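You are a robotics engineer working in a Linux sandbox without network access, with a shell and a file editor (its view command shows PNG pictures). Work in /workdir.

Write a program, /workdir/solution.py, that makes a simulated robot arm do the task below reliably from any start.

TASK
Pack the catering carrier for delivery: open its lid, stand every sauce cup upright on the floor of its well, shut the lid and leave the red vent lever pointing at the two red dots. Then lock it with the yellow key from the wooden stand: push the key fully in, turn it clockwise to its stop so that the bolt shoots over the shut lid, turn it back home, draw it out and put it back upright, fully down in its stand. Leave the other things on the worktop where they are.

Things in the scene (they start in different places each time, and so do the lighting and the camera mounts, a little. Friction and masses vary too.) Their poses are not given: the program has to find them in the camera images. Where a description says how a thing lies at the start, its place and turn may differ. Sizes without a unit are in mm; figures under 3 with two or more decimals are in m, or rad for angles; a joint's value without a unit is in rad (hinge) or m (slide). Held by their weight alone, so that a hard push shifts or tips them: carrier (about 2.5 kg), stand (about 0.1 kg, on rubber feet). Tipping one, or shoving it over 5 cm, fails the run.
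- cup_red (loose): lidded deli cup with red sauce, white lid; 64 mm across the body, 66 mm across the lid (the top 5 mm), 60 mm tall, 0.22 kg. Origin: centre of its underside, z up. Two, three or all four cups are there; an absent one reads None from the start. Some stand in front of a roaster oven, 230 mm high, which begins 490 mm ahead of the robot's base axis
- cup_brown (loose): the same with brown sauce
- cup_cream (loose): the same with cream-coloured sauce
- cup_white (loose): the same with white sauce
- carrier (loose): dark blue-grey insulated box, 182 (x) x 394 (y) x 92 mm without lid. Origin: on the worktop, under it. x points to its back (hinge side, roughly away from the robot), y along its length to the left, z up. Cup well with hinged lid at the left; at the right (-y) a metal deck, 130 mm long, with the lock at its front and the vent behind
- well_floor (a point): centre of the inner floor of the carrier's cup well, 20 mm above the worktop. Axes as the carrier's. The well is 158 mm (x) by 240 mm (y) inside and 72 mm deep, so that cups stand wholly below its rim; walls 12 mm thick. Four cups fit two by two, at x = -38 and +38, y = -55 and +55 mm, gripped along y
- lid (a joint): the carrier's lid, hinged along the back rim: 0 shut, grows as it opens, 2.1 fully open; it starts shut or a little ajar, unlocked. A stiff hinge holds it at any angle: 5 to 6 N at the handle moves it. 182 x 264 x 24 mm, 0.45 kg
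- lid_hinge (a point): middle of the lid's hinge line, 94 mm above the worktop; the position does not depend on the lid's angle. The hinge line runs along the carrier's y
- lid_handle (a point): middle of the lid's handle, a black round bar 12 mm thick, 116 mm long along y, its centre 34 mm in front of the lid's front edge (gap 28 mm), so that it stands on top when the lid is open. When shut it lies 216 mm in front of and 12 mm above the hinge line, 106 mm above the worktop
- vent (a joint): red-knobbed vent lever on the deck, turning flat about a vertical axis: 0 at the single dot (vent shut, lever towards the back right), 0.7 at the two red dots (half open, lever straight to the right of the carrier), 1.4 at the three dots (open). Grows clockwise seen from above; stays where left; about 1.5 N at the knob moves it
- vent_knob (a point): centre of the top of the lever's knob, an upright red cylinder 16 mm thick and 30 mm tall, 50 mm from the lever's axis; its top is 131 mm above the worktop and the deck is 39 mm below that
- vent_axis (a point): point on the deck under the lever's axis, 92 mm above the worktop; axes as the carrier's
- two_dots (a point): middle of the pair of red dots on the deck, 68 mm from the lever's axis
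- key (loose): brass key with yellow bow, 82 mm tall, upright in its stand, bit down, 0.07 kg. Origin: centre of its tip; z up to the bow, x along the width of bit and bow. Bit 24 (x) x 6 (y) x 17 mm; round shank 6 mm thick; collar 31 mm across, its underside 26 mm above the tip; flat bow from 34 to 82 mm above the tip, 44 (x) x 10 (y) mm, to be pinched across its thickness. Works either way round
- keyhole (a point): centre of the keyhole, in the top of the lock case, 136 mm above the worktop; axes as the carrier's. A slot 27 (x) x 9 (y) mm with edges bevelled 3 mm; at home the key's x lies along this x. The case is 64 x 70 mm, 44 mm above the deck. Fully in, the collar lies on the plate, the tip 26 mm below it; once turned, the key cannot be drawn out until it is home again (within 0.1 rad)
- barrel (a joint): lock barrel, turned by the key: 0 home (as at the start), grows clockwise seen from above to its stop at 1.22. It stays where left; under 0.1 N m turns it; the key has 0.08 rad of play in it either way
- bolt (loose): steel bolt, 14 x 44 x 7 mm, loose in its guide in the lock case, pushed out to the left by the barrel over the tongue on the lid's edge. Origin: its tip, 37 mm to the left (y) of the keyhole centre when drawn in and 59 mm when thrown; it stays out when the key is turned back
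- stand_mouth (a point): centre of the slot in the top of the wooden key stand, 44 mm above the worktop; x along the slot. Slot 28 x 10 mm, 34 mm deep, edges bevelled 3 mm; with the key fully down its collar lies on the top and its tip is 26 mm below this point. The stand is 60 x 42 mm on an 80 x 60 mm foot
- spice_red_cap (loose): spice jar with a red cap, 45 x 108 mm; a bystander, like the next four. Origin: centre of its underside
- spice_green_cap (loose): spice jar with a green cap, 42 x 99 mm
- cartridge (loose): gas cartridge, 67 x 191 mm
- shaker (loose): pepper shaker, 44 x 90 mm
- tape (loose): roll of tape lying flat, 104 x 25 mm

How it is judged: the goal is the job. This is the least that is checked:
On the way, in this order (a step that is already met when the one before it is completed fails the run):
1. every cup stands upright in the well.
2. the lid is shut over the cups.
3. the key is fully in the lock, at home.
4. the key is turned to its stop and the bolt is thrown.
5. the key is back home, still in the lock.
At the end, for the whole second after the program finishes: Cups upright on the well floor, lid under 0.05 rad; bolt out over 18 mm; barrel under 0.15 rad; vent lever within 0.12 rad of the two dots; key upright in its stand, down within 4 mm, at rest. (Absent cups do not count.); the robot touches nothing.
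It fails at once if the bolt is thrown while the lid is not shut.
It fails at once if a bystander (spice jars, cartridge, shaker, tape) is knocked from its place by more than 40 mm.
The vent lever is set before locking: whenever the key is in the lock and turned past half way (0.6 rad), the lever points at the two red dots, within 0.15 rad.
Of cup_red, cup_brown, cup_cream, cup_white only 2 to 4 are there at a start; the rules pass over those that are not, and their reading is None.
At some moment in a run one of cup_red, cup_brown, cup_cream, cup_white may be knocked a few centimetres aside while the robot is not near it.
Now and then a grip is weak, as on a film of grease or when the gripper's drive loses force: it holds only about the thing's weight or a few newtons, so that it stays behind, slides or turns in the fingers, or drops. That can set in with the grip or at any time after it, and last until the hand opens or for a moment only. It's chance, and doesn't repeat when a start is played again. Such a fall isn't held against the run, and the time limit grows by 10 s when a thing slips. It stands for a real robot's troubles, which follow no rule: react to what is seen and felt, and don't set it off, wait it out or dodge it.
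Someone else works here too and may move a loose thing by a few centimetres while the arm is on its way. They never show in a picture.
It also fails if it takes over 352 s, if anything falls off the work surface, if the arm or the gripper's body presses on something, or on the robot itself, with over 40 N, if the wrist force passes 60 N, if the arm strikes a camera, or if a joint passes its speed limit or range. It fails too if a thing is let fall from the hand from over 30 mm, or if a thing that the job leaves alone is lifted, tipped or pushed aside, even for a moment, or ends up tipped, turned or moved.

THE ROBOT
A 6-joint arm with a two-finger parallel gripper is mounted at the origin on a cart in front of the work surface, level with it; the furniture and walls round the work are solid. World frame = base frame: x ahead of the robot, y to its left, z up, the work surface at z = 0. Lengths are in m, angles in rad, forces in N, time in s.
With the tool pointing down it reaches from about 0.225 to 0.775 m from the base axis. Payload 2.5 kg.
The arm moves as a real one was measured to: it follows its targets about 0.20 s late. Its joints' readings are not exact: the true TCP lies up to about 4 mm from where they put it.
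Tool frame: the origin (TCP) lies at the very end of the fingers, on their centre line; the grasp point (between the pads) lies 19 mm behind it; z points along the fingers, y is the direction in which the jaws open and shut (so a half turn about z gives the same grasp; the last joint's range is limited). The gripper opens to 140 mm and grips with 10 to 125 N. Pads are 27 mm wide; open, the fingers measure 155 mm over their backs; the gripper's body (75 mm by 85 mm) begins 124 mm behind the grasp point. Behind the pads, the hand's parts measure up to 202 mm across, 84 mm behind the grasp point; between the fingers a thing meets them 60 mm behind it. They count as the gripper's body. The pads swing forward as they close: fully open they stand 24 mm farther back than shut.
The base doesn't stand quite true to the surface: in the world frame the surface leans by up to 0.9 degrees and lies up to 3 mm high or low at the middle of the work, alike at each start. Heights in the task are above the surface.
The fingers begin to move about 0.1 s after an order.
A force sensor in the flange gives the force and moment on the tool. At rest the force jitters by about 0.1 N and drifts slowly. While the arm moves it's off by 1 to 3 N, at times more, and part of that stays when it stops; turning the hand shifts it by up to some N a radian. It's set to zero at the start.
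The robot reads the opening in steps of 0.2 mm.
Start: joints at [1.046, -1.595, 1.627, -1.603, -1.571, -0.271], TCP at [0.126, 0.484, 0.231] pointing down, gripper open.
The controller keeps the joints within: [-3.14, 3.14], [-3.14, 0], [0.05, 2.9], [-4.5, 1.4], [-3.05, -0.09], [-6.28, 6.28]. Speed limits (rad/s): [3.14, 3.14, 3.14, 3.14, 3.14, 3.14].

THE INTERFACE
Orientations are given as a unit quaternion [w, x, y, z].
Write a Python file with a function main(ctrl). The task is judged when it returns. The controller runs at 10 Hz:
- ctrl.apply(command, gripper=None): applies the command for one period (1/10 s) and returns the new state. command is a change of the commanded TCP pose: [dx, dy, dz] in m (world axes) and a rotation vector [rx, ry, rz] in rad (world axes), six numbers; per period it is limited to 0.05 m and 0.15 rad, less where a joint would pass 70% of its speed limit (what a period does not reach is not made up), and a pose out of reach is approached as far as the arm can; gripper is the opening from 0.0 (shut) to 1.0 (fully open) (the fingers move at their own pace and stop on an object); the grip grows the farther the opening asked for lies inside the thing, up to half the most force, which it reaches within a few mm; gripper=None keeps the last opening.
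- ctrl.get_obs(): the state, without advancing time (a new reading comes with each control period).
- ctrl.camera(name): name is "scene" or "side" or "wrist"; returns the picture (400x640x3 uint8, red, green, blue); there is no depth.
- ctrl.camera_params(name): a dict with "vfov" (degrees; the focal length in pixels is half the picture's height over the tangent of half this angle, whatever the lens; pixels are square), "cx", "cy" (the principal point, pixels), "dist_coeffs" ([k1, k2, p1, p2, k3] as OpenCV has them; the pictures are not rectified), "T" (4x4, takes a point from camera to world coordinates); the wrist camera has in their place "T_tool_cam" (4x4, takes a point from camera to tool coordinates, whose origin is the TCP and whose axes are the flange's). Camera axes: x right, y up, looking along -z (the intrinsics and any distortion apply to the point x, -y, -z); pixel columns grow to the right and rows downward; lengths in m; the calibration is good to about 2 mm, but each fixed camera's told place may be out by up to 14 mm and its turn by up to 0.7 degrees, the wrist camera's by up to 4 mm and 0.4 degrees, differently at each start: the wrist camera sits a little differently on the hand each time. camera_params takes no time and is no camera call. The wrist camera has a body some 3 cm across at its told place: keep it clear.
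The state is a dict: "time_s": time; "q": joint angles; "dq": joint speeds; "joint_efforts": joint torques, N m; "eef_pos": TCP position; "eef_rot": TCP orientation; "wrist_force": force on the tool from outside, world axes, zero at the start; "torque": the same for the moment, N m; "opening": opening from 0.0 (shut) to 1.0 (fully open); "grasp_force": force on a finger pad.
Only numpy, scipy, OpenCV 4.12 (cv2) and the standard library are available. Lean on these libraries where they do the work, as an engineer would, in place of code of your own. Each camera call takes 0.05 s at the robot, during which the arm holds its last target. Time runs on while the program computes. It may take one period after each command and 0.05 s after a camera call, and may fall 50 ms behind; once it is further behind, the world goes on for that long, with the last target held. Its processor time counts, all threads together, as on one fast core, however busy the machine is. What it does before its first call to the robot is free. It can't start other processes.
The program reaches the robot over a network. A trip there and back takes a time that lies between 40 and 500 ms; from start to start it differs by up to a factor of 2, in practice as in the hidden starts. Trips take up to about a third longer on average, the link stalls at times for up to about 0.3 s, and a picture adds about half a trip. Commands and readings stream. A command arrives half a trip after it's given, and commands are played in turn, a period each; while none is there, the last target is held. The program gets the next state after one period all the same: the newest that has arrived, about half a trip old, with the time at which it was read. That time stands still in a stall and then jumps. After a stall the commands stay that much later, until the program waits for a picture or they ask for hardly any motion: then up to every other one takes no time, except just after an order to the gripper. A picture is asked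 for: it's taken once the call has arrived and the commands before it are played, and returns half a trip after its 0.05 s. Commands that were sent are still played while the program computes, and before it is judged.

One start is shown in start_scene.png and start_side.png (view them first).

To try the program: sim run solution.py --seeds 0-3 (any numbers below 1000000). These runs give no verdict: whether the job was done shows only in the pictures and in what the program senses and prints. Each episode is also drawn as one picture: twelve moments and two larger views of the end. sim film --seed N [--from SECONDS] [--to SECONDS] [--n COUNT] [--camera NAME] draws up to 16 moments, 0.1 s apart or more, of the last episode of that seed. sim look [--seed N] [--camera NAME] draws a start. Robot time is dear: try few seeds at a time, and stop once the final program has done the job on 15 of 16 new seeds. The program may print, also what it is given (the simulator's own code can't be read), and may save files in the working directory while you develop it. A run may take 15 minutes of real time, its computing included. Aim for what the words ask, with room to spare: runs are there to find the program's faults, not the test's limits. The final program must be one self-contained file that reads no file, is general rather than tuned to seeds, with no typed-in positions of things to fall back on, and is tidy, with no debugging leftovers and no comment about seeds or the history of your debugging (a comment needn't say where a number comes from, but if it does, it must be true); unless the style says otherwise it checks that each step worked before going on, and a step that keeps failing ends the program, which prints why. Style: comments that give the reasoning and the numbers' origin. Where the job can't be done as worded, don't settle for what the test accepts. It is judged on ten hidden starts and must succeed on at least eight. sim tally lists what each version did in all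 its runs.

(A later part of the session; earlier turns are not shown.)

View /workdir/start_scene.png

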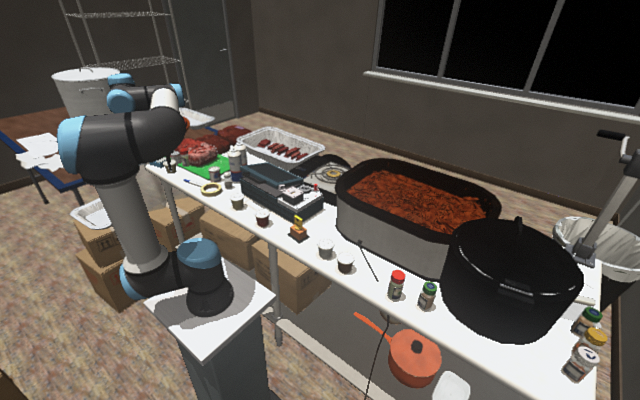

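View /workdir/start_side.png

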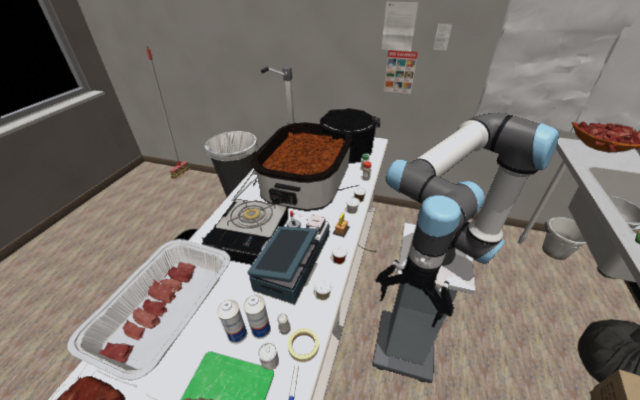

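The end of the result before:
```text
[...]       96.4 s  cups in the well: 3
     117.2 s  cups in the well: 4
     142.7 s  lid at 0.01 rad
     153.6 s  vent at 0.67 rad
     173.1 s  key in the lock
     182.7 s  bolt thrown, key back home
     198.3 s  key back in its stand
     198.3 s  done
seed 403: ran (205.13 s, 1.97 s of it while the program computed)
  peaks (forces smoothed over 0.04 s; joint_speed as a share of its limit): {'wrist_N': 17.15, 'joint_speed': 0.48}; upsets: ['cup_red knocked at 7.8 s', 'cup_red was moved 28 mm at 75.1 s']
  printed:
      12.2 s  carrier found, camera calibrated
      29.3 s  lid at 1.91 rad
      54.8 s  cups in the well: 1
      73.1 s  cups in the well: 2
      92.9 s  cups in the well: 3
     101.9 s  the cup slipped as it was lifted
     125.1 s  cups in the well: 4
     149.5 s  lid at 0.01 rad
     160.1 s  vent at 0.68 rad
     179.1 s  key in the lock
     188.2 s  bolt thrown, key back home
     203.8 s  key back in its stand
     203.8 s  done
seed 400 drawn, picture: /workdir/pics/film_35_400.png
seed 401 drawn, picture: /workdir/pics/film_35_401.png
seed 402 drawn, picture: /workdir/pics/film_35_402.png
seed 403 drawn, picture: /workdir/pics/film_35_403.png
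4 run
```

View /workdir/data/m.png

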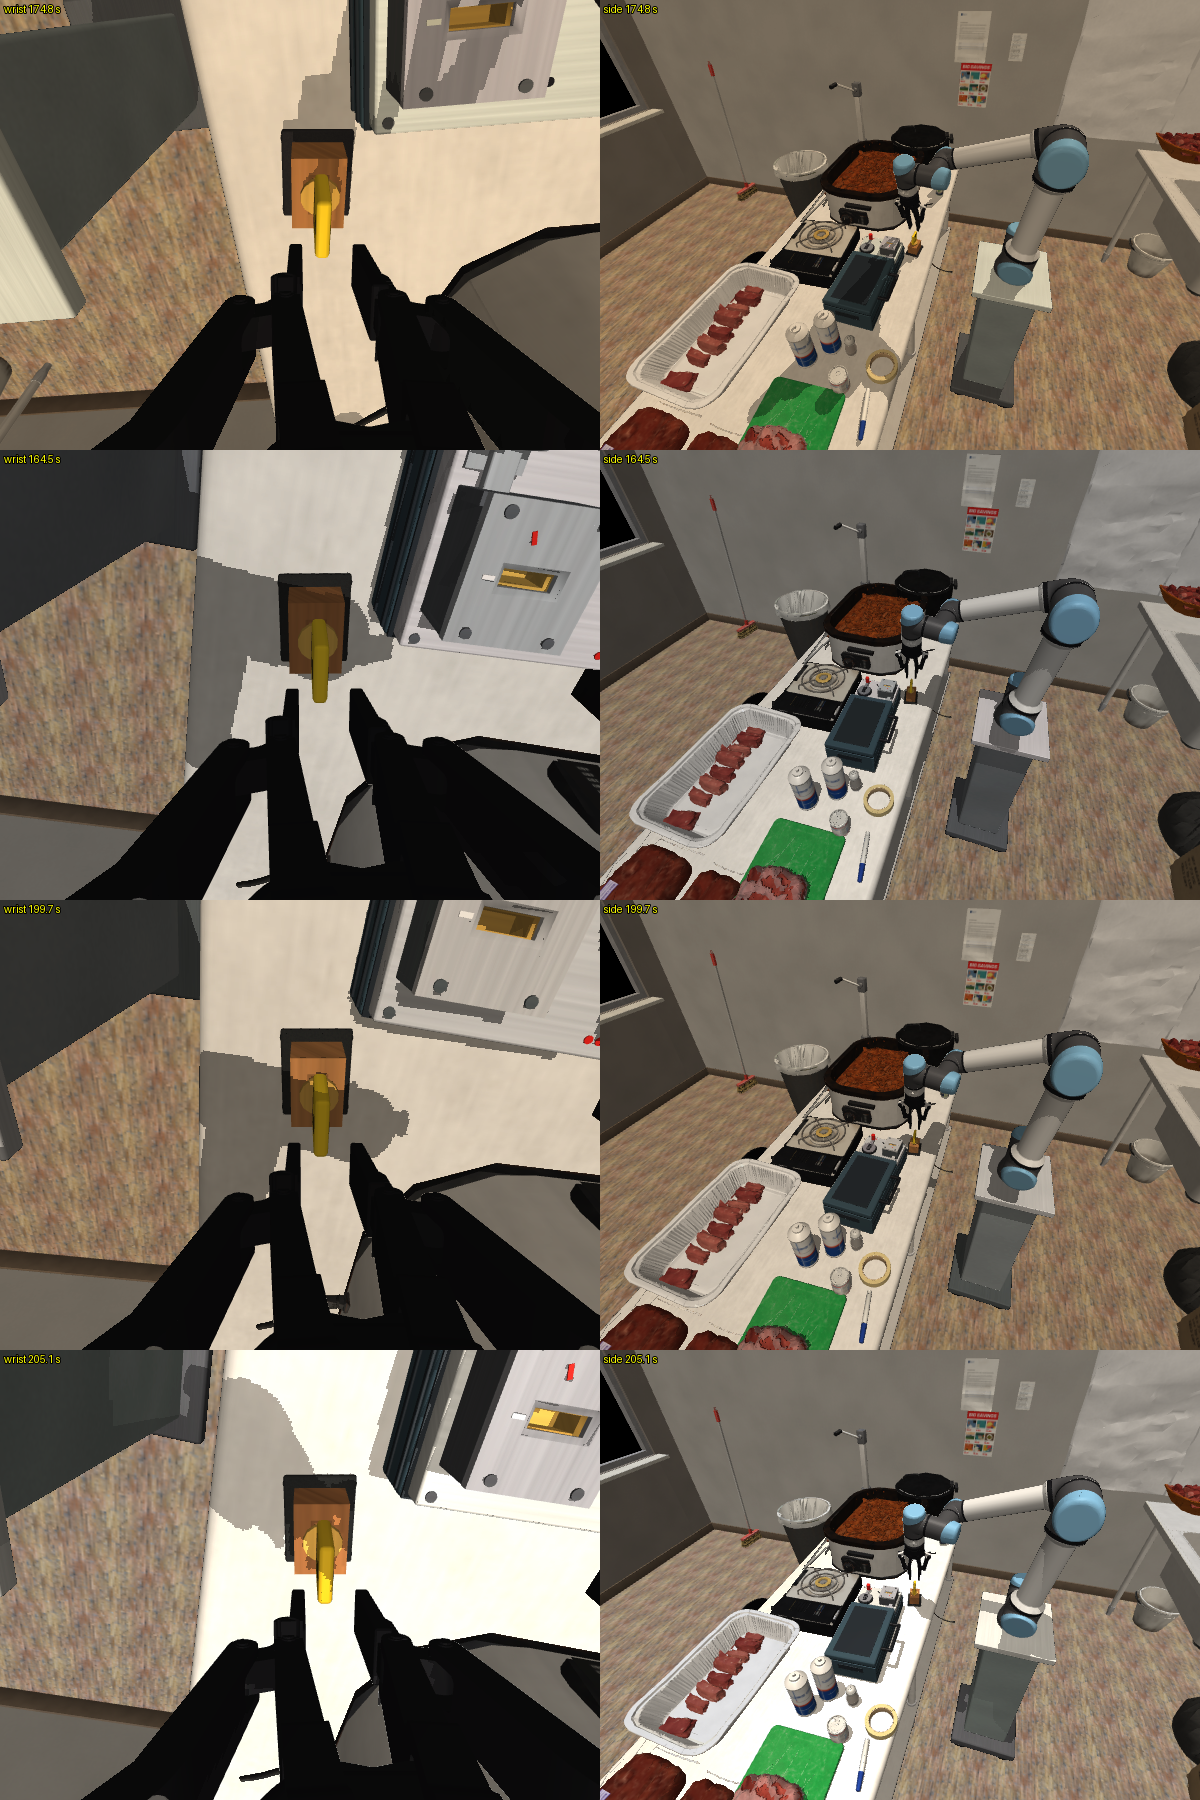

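```bash
cd /workdir; sim run solution.py --seeds 404-407 | grep -v -e calibrated -e drawn; python3 dev/ends.py 404 405 406 407
```

View /workdir/data/m.png

```text
seed 404: ran (177.22 s, 1.45 s of it while the program computed)
  peaks (forces smoothed over 0.04 s; joint_speed as a share of its limit): {'wrist_N': 14.93, 'joint_speed': 0.48}; upsets: ['cup_brown was moved 27 mm at 17.5 s', 'cup_brown knocked at 59.8 s']
  printed:
      31.0 s  lid at 1.91 rad
      57.4 s  cups in the well: 1
      66.8 s  the cup slipped as it was lifted
      92.2 s  cups in the well: 2
     117.9 s  lid at 0.01 rad
     129.4 s  vent at 0.68 rad
     149.8 s  key in the lock
     159.5 s  bolt thrown, key back home
     175.8 s  key back in its stand
     175.8 s  done
seed 405: ran (202.26 s, 1.74 s of it while the program computed)
  peaks (forces smoothed over 0.04 s; joint_speed as a share of its limit): {'wrist_N': 16.76, 'joint_speed': 0.48}; upsets: ['cup_cream knocked at 57.3 s']
  printed:
      30.6 s  lid at 1.91 rad
      57.3 s  cups in the well: 1
      76.3 s  cups in the well: 2
      97.4 s  cups in the well: 3
     119.3 s  cups in the well: 4
     144.7 s  lid at 0.01 rad
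     155.7 s  vent at 0.68 rad
     175.7 s  key in the lock
     185.1 s  bolt thrown, key back home
     200.9 s  key back in its stand
     200.9 s  done
seed 406: ran (163.47 s, 1.75 s of it while the program computed)
  peaks (forces smoothed over 0.04 s; joint_speed as a share of its limit): {'wrist_N': 17.94, 'joint_speed': 0.48}; upsets: ['cup_cream knocked at 23.2 s']
  printed:
      30.4 s  lid at 1.91 rad
      57.0 s  cups in the well: 1
      78.0 s  cups in the well: 2
     103.9 s  lid at 0.01 rad
     115.5 s  vent at 0.67 rad
     136.3 s  key in the lock
     145.9 s  bolt thrown, key back home
     162.1 s  key back in its stand
     162.1 s  done
seed 407: ran (177.8 s, 1.51 s of it while the program computed)
  peaks (forces smoothed over 0.04 s; joint_speed as a share of its limit): {'wrist_N': 12.57, 'joint_speed': 0.48}; upsets: ['cup_brown knocked at 44.5 s']
  printed:
      29.9 s  lid at 1.91 rad
      55.5 s  cups in the well: 1
      75.3 s  cups in the well: 2
      95.9 s  cups in the well: 3
     121.0 s  lid at 0.00 rad
     132.0 s  vent at 0.68 rad
     151.5 s  key in the lock
     161.0 s  bolt thrown, key back home
     176.4 s  key back in its stand
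     176.4 s  done
4 run
```

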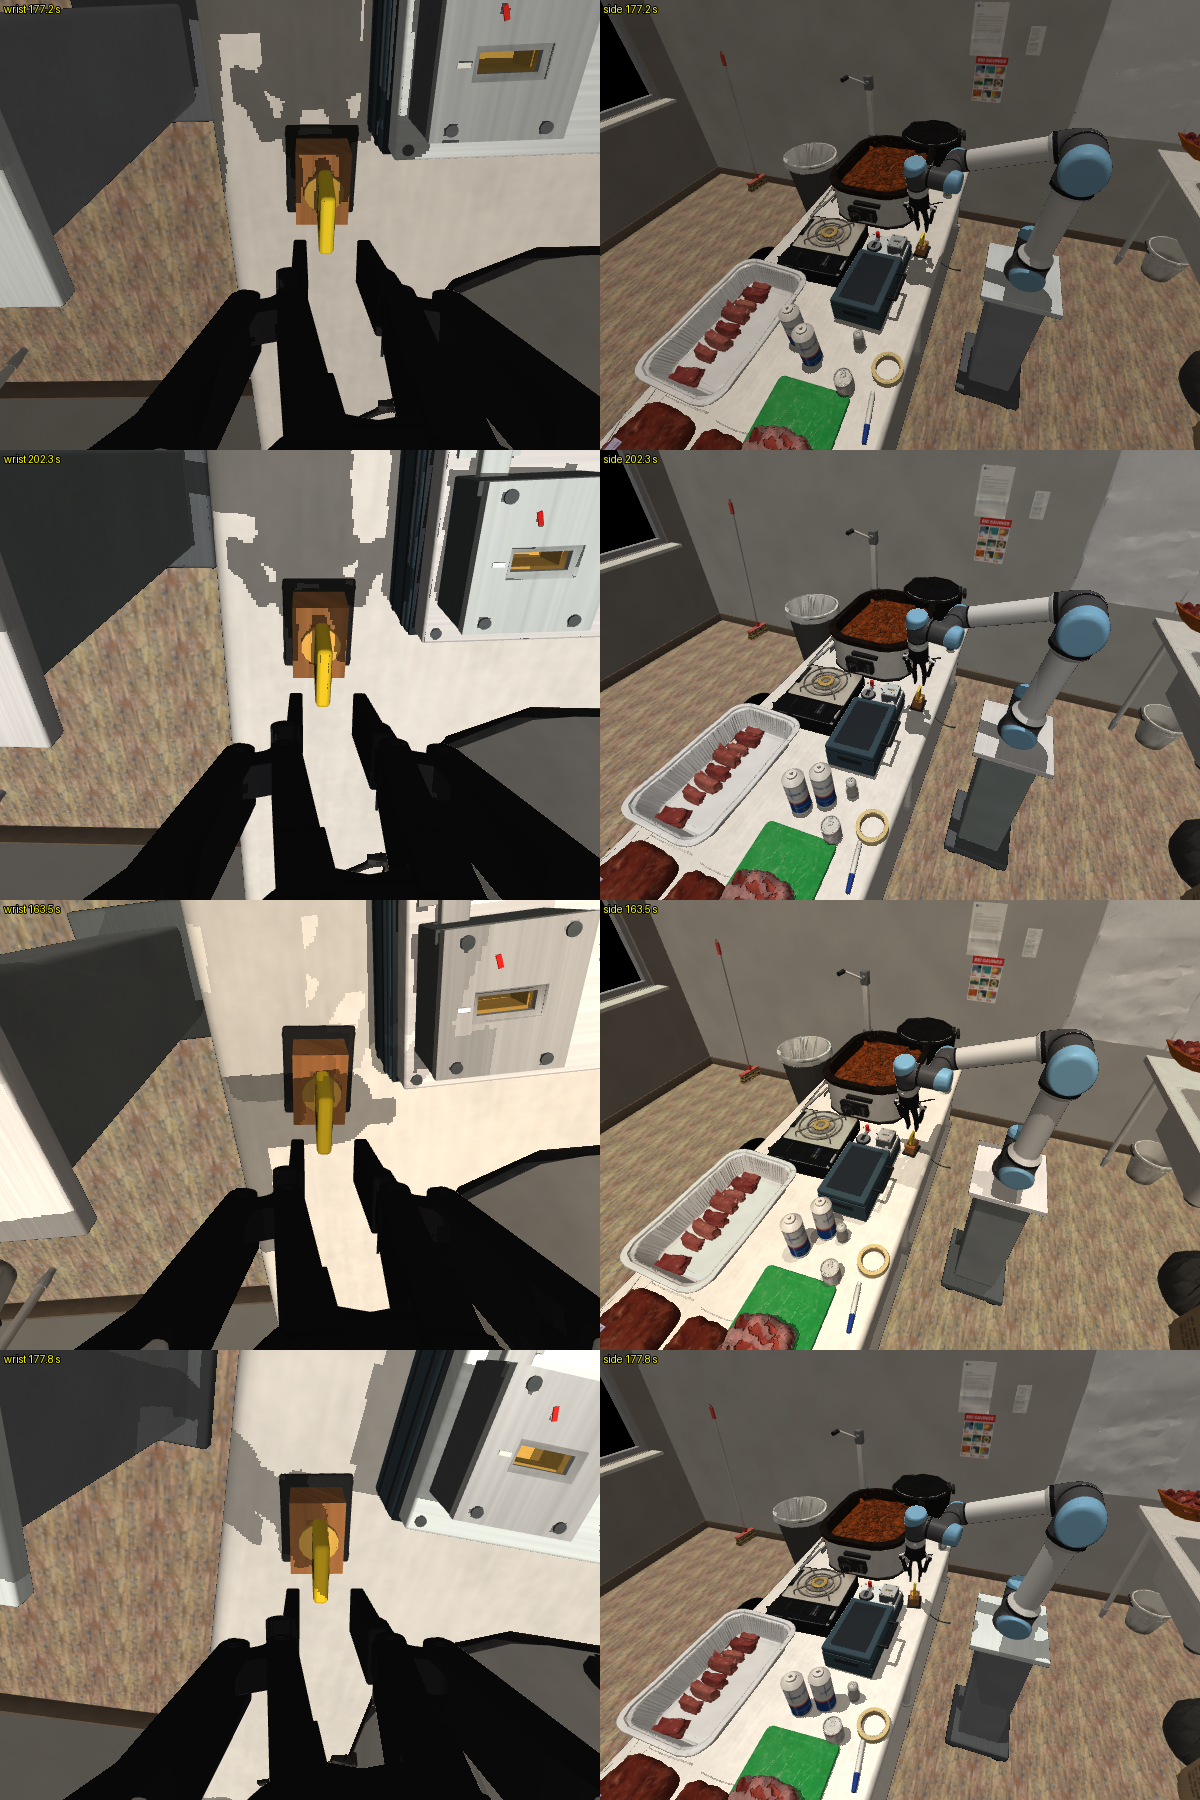

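```bash
cd /workdir; sim run solution.py --seeds 408-411 | grep -v -e calibrated -e drawn; python3 dev/ends.py 408 409 410 411
```

View /workdir/data/m.png

```text
seed 408: ran (185.93 s, 1.54 s of it while the program computed)
  peaks (forces smoothed over 0.04 s; joint_speed as a share of its limit): {'wrist_N': 18.43, 'joint_speed': 0.48}; upsets: ['cup_cream knocked at 34.5 s', 'cup_brown was moved 26 mm at 36.2 s']
  printed:
      30.3 s  lid at 1.91 rad
      57.0 s  cups in the well: 1
      79.9 s  cups in the well: 2
     100.7 s  cups in the well: 3
     126.5 s  lid at 0.01 rad
     137.8 s  vent at 0.67 rad
     158.3 s  key in the lock
     168.0 s  bolt thrown, key back home
     184.5 s  key back in its stand
     184.5 s  done
seed 409: ran (205.87 s, 1.72 s of it while the program computed)
  peaks (forces smoothed over 0.04 s; joint_speed as a share of its limit): {'wrist_N': 13.49, 'joint_speed': 0.48}
  printed:
      29.7 s  lid at 1.91 rad
      45.9 s  the cup slipped as it was lifted
      66.0 s  cups in the well: 1
      84.0 s  cups in the well: 2
     103.9 s  cups in the well: 3
     124.4 s  cups in the well: 4
     148.8 s  lid at 0.01 rad
     160.0 s  vent at 0.68 rad
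     180.1 s  key in the lock
     189.2 s  bolt thrown, key back home
     204.5 s  key back in its stand
     204.5 s  done
seed 410: ran (222.86 s, 2.2 s of it while the program computed)
  peaks (forces smoothed over 0.04 s; joint_speed as a share of its limit): {'wrist_N': 19.79, 'joint_speed': 0.58}; upsets: ['cup_red knocked at 57.0 s']
  printed:
      30.4 s  lid at 1.91 rad
      56.9 s  cups in the well: 1
      74.9 s  cups in the well: 2
      89.1 s  the cup fell from the hand
      90.8 s  cups in the well: 2
     118.0 s  cups in the well: 3
     139.3 s  cups in the well: 4
     164.6 s  lid at 0.01 rad
     175.6 s  vent at 0.68 rad
     195.8 s  key in the lock
     205.5 s  bolt thrown, key back home
     221.5 s  key back in its stand
     221.5 s  done
seed 411: ran (204.8 s, 1.51 s of it while the program computed)
  peaks (forces smoothed over 0.04 s; joint_speed as a share of its limit): {'wrist_N': 17.06, 'joint_speed': 0.48}; upsets: ['cup_cream knocked at 14.9 s', 'cup_red was moved 29 mm at 72.1 s']
  printed:
      30.6 s  lid at 1.91 rad
      47.4 s  the cup slipped as it was lifted
      69.5 s  cups in the well: 1
      97.6 s  cups in the well: 2
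     119.6 s  cups in the well: 3
     145.0 s  lid at 0.01 rad
     156.7 s  vent at 0.68 rad
     177.6 s  key in the lock
     187.4 s  bolt thrown, key back home
     203.4 s  key back in its stand
     203.4 s  done
4 run
```

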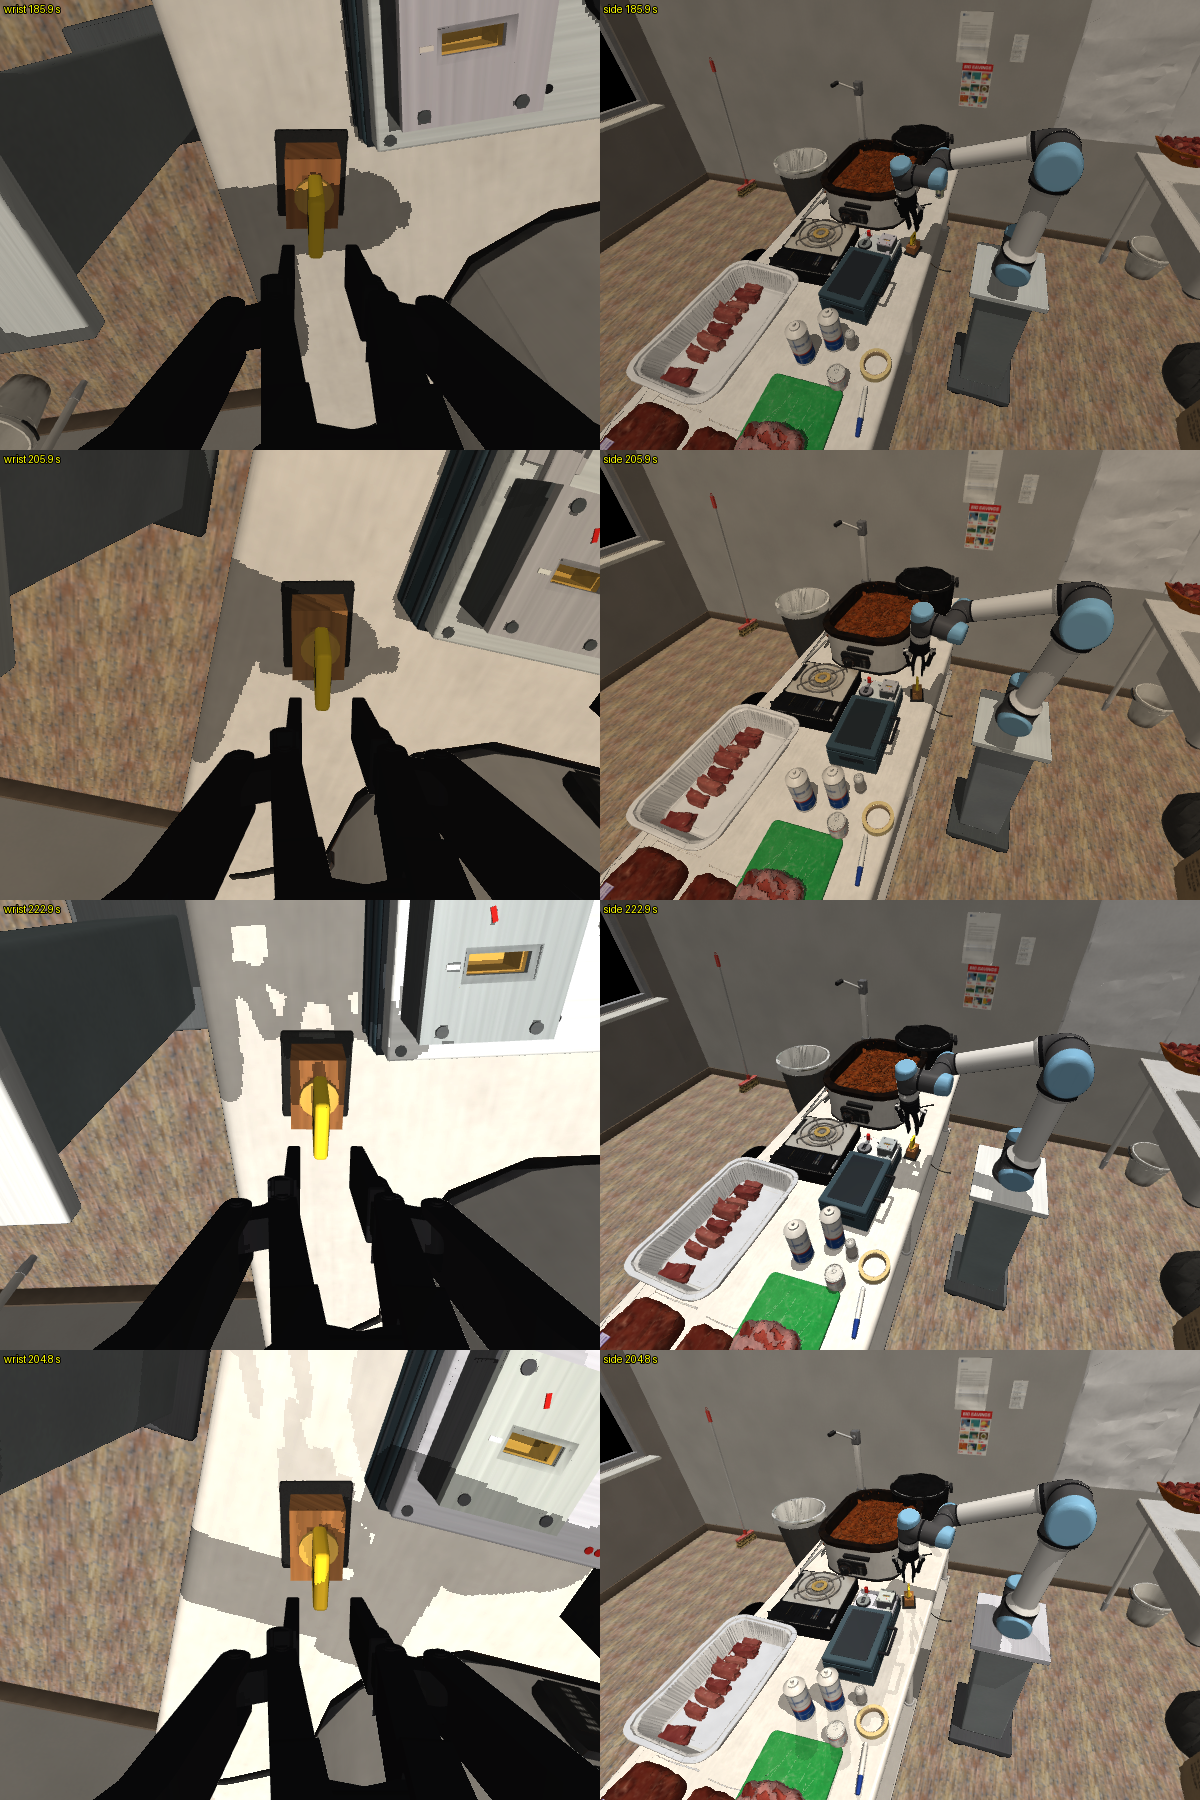

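```bash
cd /workdir; (sim film --seed 409 --from 44 --to 45.8 --n 4 --camera wrist; sim film --seed 411 --from 45.4 --to 47.2 --n 4 --camera wrist; sim film --seed 404 --from 64.8 --to 66.6 --n 4 --camera wrist; sim film --seed 410 --from 83.6 --to 86 --n 4 --camera wrist) | awk '{print $NF}' > data/l2.txt; python3 -c "
import cv2,numpy as np
ims=[cv2.resize(cv2.imread(l.strip()),None,fx=.75,fy=.75,interpolation=3) for l in open('data/l2.txt')]
cv2.imwrite('data/a.png',np.vstack([np.hstack(ims[:2]),np.hstack(ims[2:])]))"; sim run solution.py --seeds 412-415 | grep -v -e calibrated -e drawn; python3 dev/ends.py 412 413 414 415
```

View /workdir/data/a.png

View /workdir/data/m.png

```text
seed 412: ran (200.83 s, 1.77 s of it while the program computed)
  peaks (forces smoothed over 0.04 s; joint_speed as a share of its limit): {'wrist_N': 15.93, 'joint_speed': 0.48}; upsets: ['cup_white knocked at 14.1 s']
  printed:
      29.4 s  lid at 1.91 rad
      45.9 s  the cup slipped as it was lifted
      57.2 s  the cup slipped as it was lifted
      78.0 s  cups in the well: 1
      99.2 s  cups in the well: 2
     119.7 s  cups in the well: 3
     144.6 s  lid at 0.01 rad
     155.2 s  vent at 0.68 rad
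     175.1 s  key in the lock
     184.1 s  bolt thrown, key back home
     199.5 s  key back in its stand
     199.5 s  done
seed 413: ran (197.38 s, 1.39 s of it while the program computed)
  peaks (forces smoothed over 0.04 s; joint_speed as a share of its limit): {'wrist_N': 15.18, 'joint_speed': 0.56}; upsets: ['cup_red was moved 29 mm at 55.1 s']
  printed:
      28.6 s  lid at 1.91 rad
      53.4 s  cups in the well: 1
      73.8 s  cups in the well: 2
      82.8 s  the cup slipped as it was lifted
     104.5 s  cups in the well: 3
     129.0 s  lid at 0.00 rad
     139.6 s  vent at 0.69 rad
     148.7 s  the key did not come along
     171.5 s  key in the lock
     180.7 s  bolt thrown, key back home
     196.0 s  key back in its stand
     196.0 s  done
seed 414: ran (164.08 s, 1.57 s of it while the program computed)
  peaks (forces smoothed over 0.04 s; joint_speed as a share of its limit): {'wrist_N': 17.77, 'joint_speed': 0.48}; upsets: ['cup_red knocked at 39.4 s']
  printed:
      31.1 s  lid at 1.90 rad
      57.9 s  cups in the well: 1
      80.1 s  cups in the well: 2
     105.5 s  lid at 0.01 rad
     116.8 s  vent at 0.68 rad
     137.2 s  key in the lock
     146.5 s  bolt thrown, key back home
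     162.7 s  key back in its stand
     162.7 s  done
seed 415: ran (200.01 s, 1.97 s of it while the program computed)
  peaks (forces smoothed over 0.04 s; joint_speed as a share of its limit): {'wrist_N': 14.63, 'joint_speed': 0.48}; upsets: ['cup_cream knocked at 29.1 s']
  printed:
      30.1 s  lid at 1.91 rad
      56.5 s  cups in the well: 1
      67.4 s  the cup slipped as it was lifted
      96.7 s  cups in the well: 2
     118.5 s  cups in the well: 3
     143.4 s  lid at 0.01 rad
     154.3 s  vent at 0.67 rad
     173.7 s  key in the lock
     183.1 s  bolt thrown, key back home
     198.7 s  key back in its stand
     198.7 s  done
4 run
```

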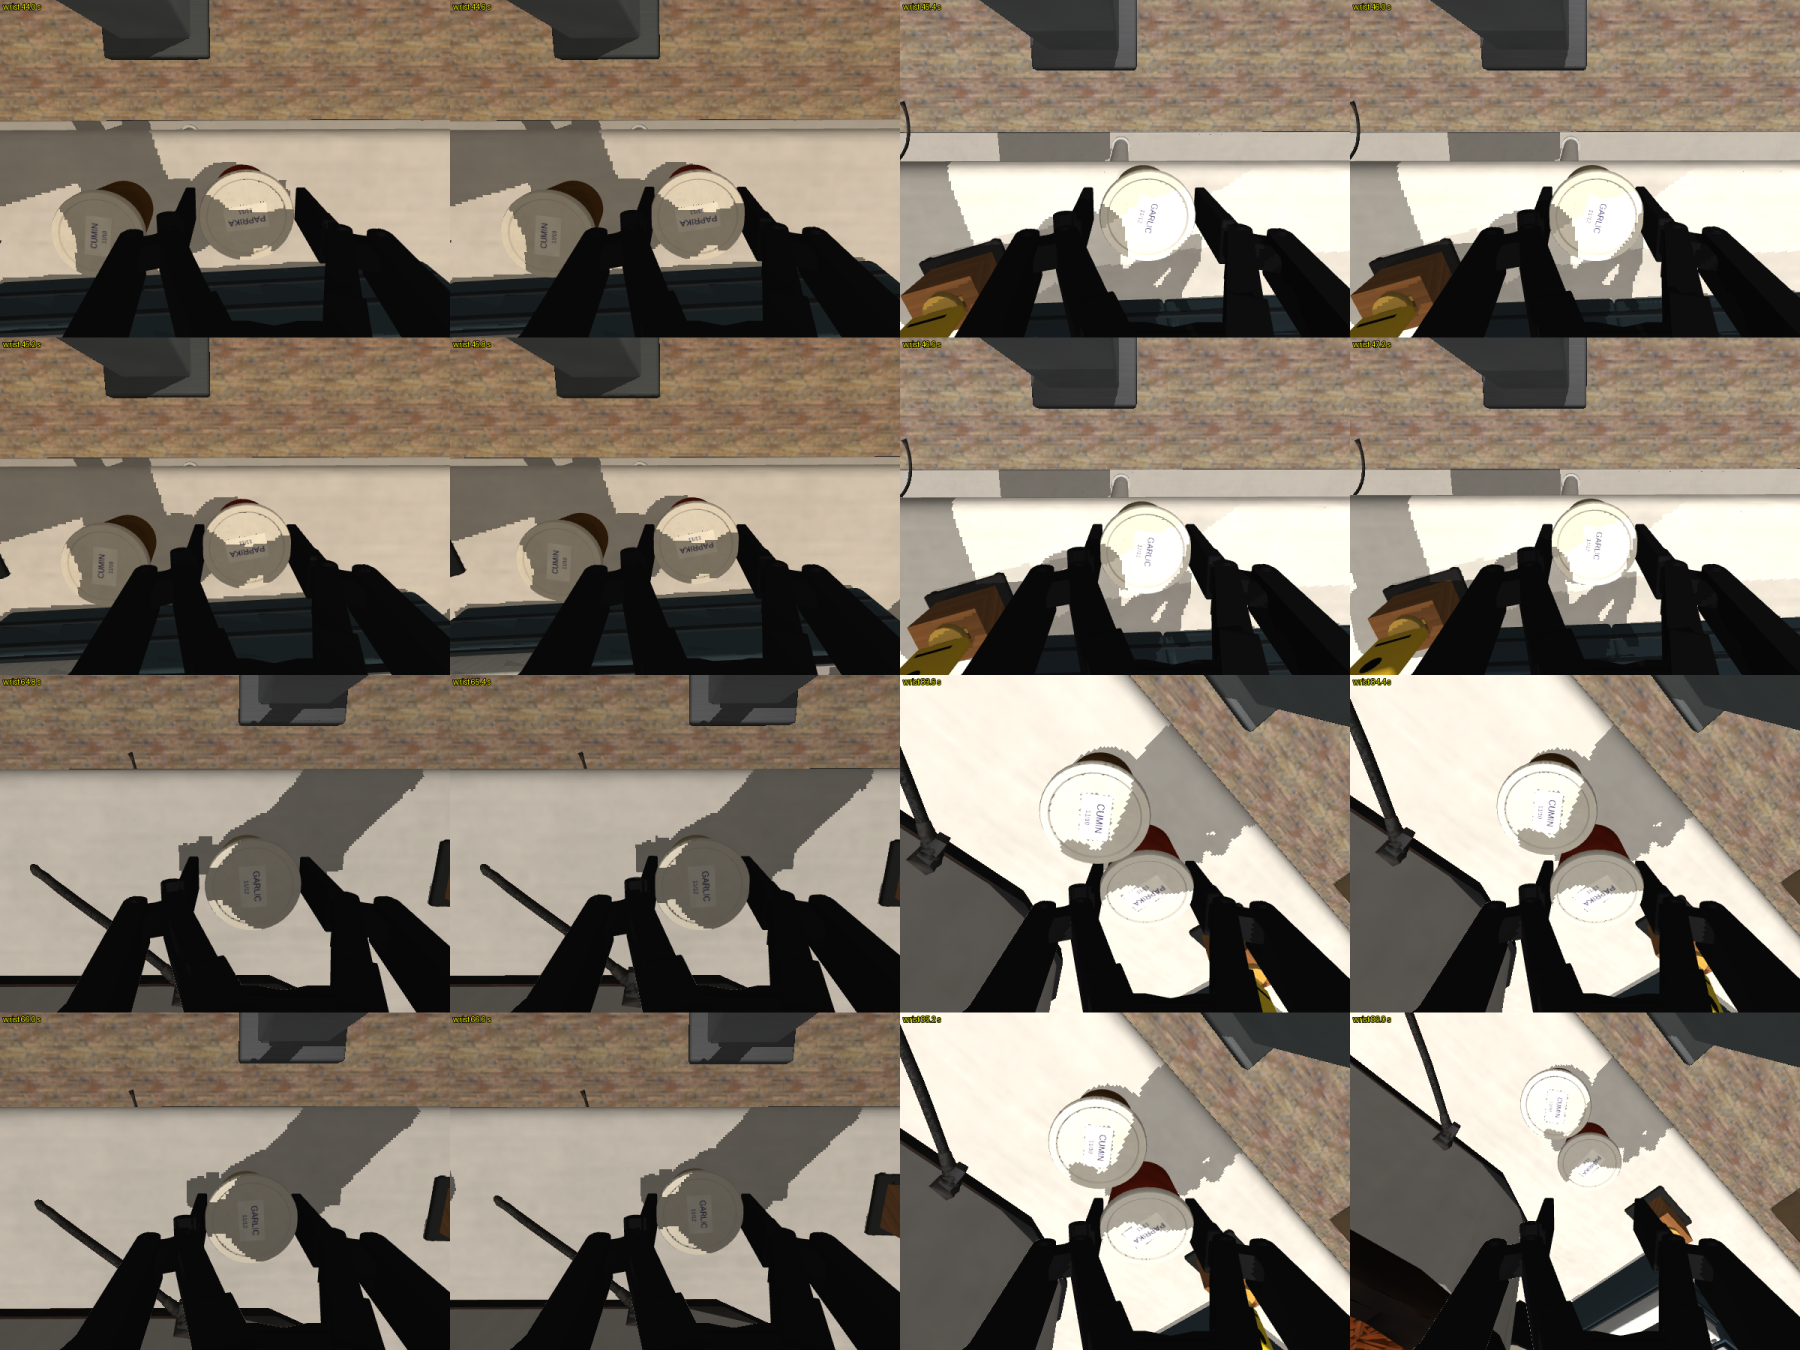

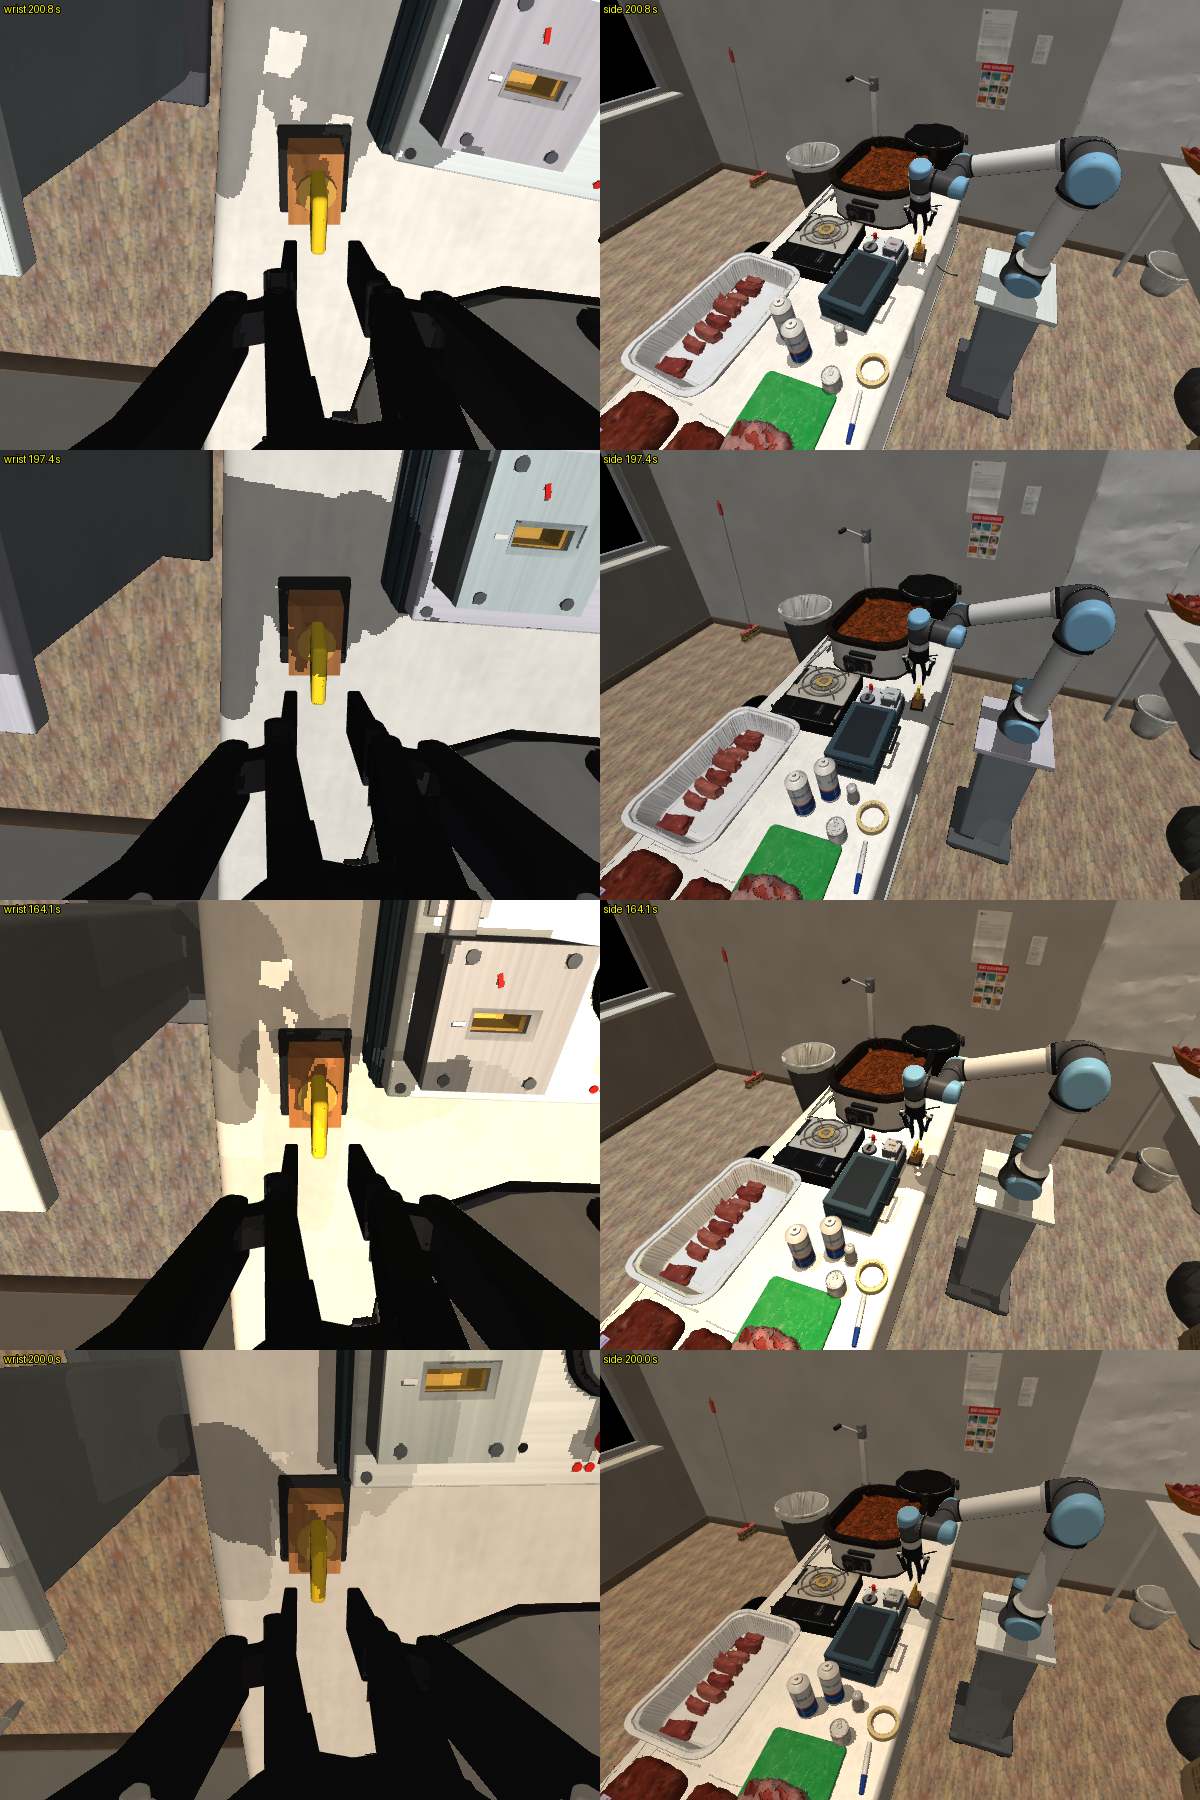

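```bash
cd /workdir; python3 -c "
import cv2,glob,numpy as np
o=[]
for s in range(400,416):
    im=cv2.imread(glob.glob('pics/film_*_%d.png'%s)[-1])
    o+=[cv2.resize(x[70:185,90:270],None,fx=1.75,fy=1.75,interpolation=2) for x in (im[:225,:300],im[450:675,900:])]
o+=[0*o[0]]*4
cv2.imwrite('data/m.png',np.vstack([np.hstack(o[i:i+6]) for i in range(0,36,6)]))"; md5sum solution.py; grep -n -i -e DBG -e seed -e 'print(' -e pickle solution.py; wc -l solution.py; sim tally | tail -12; sed -n 1,60p solution.py
```

View /workdir/data/m.png

```text
22b9bbc17d3c83af72c55c3fbc2de809  solution.py
667:        print(f"{self.arm.obs['time_s']:6.1f} s  {text}")
1219 solution.py
version 1, dev/p0.py: 1 runs, on seeds 0; peak wrist force 0 N, highest fall 0 mm, largest shift of a thing to be left alone 0 mm
version 2, dev/p1.py: 3 runs, on seeds 0-2; peak wrist force 2 N, highest fall 0 mm, largest shift of a thing to be left alone 0 mm
version 3, dev/run.py: 5 runs, on seeds 10-12,22-23; peak wrist force 2 N, highest fall 0 mm, largest shift of a thing to be left alone 0 mm
version 4, dev/run.py: 1 runs, on seeds 0; peak wrist force 60 N, highest fall 0 mm, largest shift of a thing to be left alone 0 mm
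version 5, dev/run.py: 1 runs, on seeds 11; peak wrist force 10 N, highest fall 0 mm, largest shift of a thing to be left alone 0 mm
version 6, dev/run.py: 3 runs, on seeds 1-3; peak wrist force 30 N, highest fall 0 mm, largest shift of a thing to be left alone 0 mm
version 7, dev/run.py: 4 runs, on seeds 4-7; peak wrist force 15 N, highest fall 0 mm, largest shift of a thing to be left alone 0 mm
version 8, dev/run.py: 2 runs, on seeds 8-9; peak wrist force 23 N, highest fall 1179 mm, largest shift of a thing to be left alone 997 mm
version 9, dev/run.py: 2 runs, on seeds 8-9; peak wrist force 61 N, highest fall 60 mm, largest shift of a thing to be left alone 0 mm
version 10, solution.py: 8 runs, on seeds 100-107; peak wrist force 22 N, highest fall 0 mm, largest shift of a thing to be left alone 0 mm
version 11, solution.py: 1 runs, on seeds 104; peak wrist force 16 N, highest fall 0 mm, largest shift of a thing to be left alone 0 mm
version 12, solution.py as it stands: 16 runs, on seeds 400-415; peak wrist force 20 N, highest fall 0 mm, largest shift of a thing to be left alone 0 mm
"""Pack the catering carrier, set its vent and lock it.

Everything is found with the wrist camera, which is first calibrated on the screws and dots
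of the carrier's deck. Each thing is looked at again just before it is touched, since things
get moved, and each step is checked by sight or by feel and repeated if it did not work.
Lengths are in m unless they are multiplied by MM. A pose is a 4x4 matrix.
"""
import itertools
from functools import cached_property

import cv2
import numpy as np
from scipy.ndimage import map_coordinates
from scipy.optimize import least_squares
from scipy.spatial.transform import Rotation

cv2.setNumThreads(1)  # all threads' time counts, so more of them gain nothing

MM = 1e-3
DT = 0.1
X, Y, Z = np.eye(3)
STROKE = 140 * MM
PAD_CENTRE = 19 * MM  # the grasp point lies this far behind the TCP

# The carrier in its own frame. What the task does not give was measured in wrist pictures.
KEYHOLE = np.array([-49, -132, 136]) * MM
VENT_AXIS = np.array([48, -114, 92]) * MM
DECK = np.array([0, -132, 92]) * MM
WELL = np.array([0, 65, 20]) * MM
HINGE = np.array([91, 65, 94]) * MM
HANDLE = np.array([-216, 0, 12]) * MM  # from the hinge, lid shut
SLOTS = [WELL + np.array([x, y, 0]) * MM for y in (-55, 55) for x in (38, -38)]
# Obstacles for the hand, as corners in mm: four walls of the well, the last with the deck; lock.
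CARRIER_PARTS = [((-91, -197, 0), (-79, 197, 93)), ((79, -197, 0), (91, 197, 93)),
                 ((-91, 185, 0), (91, 197, 93)), ((-91, -197, 0), (91, -55, 93)),
                 ((-81, -167, 0), (-17, -97, 136))]
STAND_PARTS = [((-30, -21, 0), (30, 21, 46)), ((-24, -8, 0), (24, 8, 100))]  # block, key
VENT_GOAL = 0.7
LID_OPEN = 1.9  # leans back far enough to clear the wrist over the rear slots
BARREL_STOP, KEY_PLAY = 1.22, 0.08

CUP_HEIGHT, CUP_RADIUS = 60 * MM, 33 * MM
KEY_DEPTH = 26 * MM  # tip below the mouth when the collar is down, in lock and stand alike
BOW_CENTRE = 58 * MM  # above the tip
STAND_HEIGHT = 44 * MM


class Failure(Exception):
    """A step keeps failing, or cannot safely be tried again."""


# ---------------------------------------------------------------------------- geometry

def pose(position=(0, 0, 0), rotvec=(0, 0, 0)):
    T = np.eye(4)
    T[:3, :3] = Rotation.from_rotvec(rotvec).as_matrix()
    T[:3, 3] = position
    return T
```

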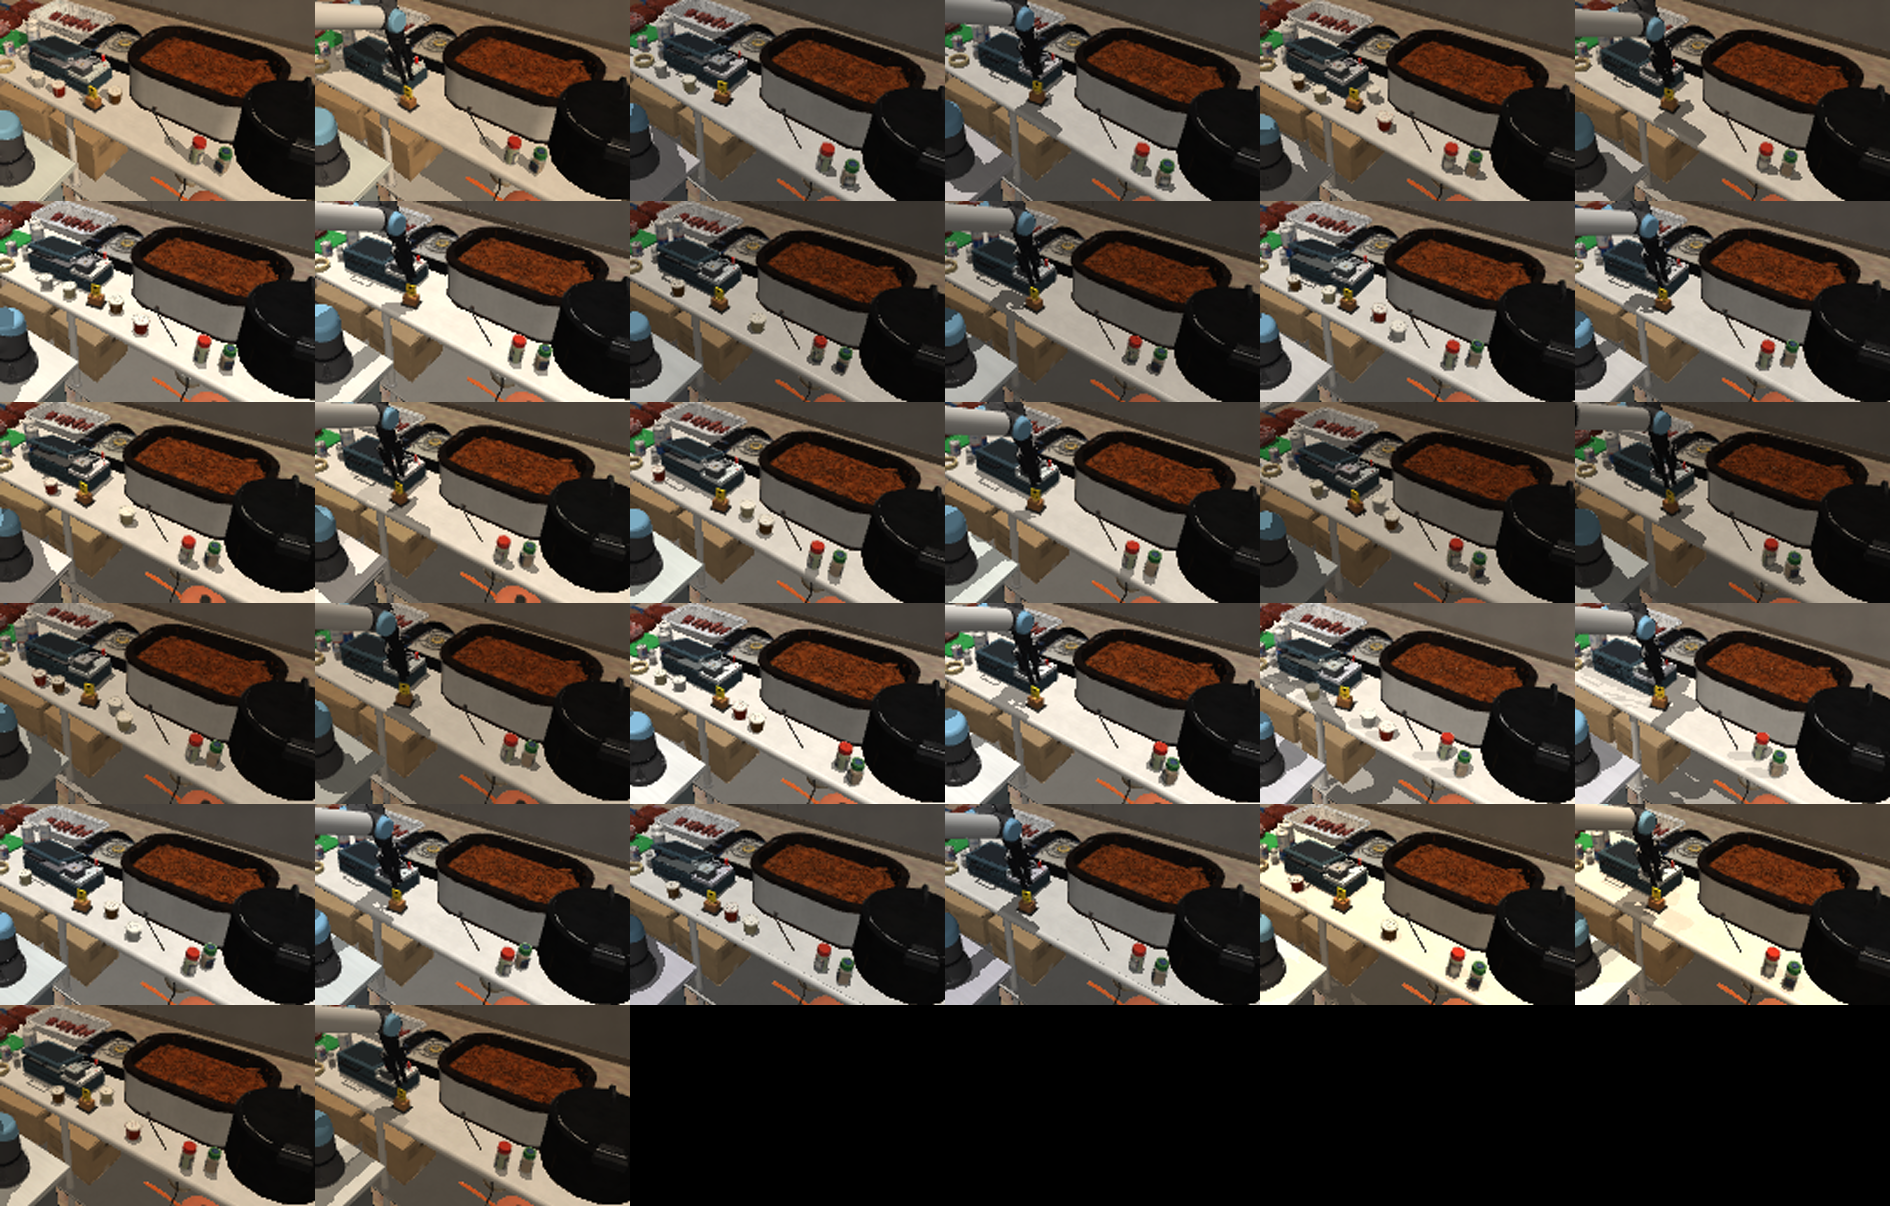

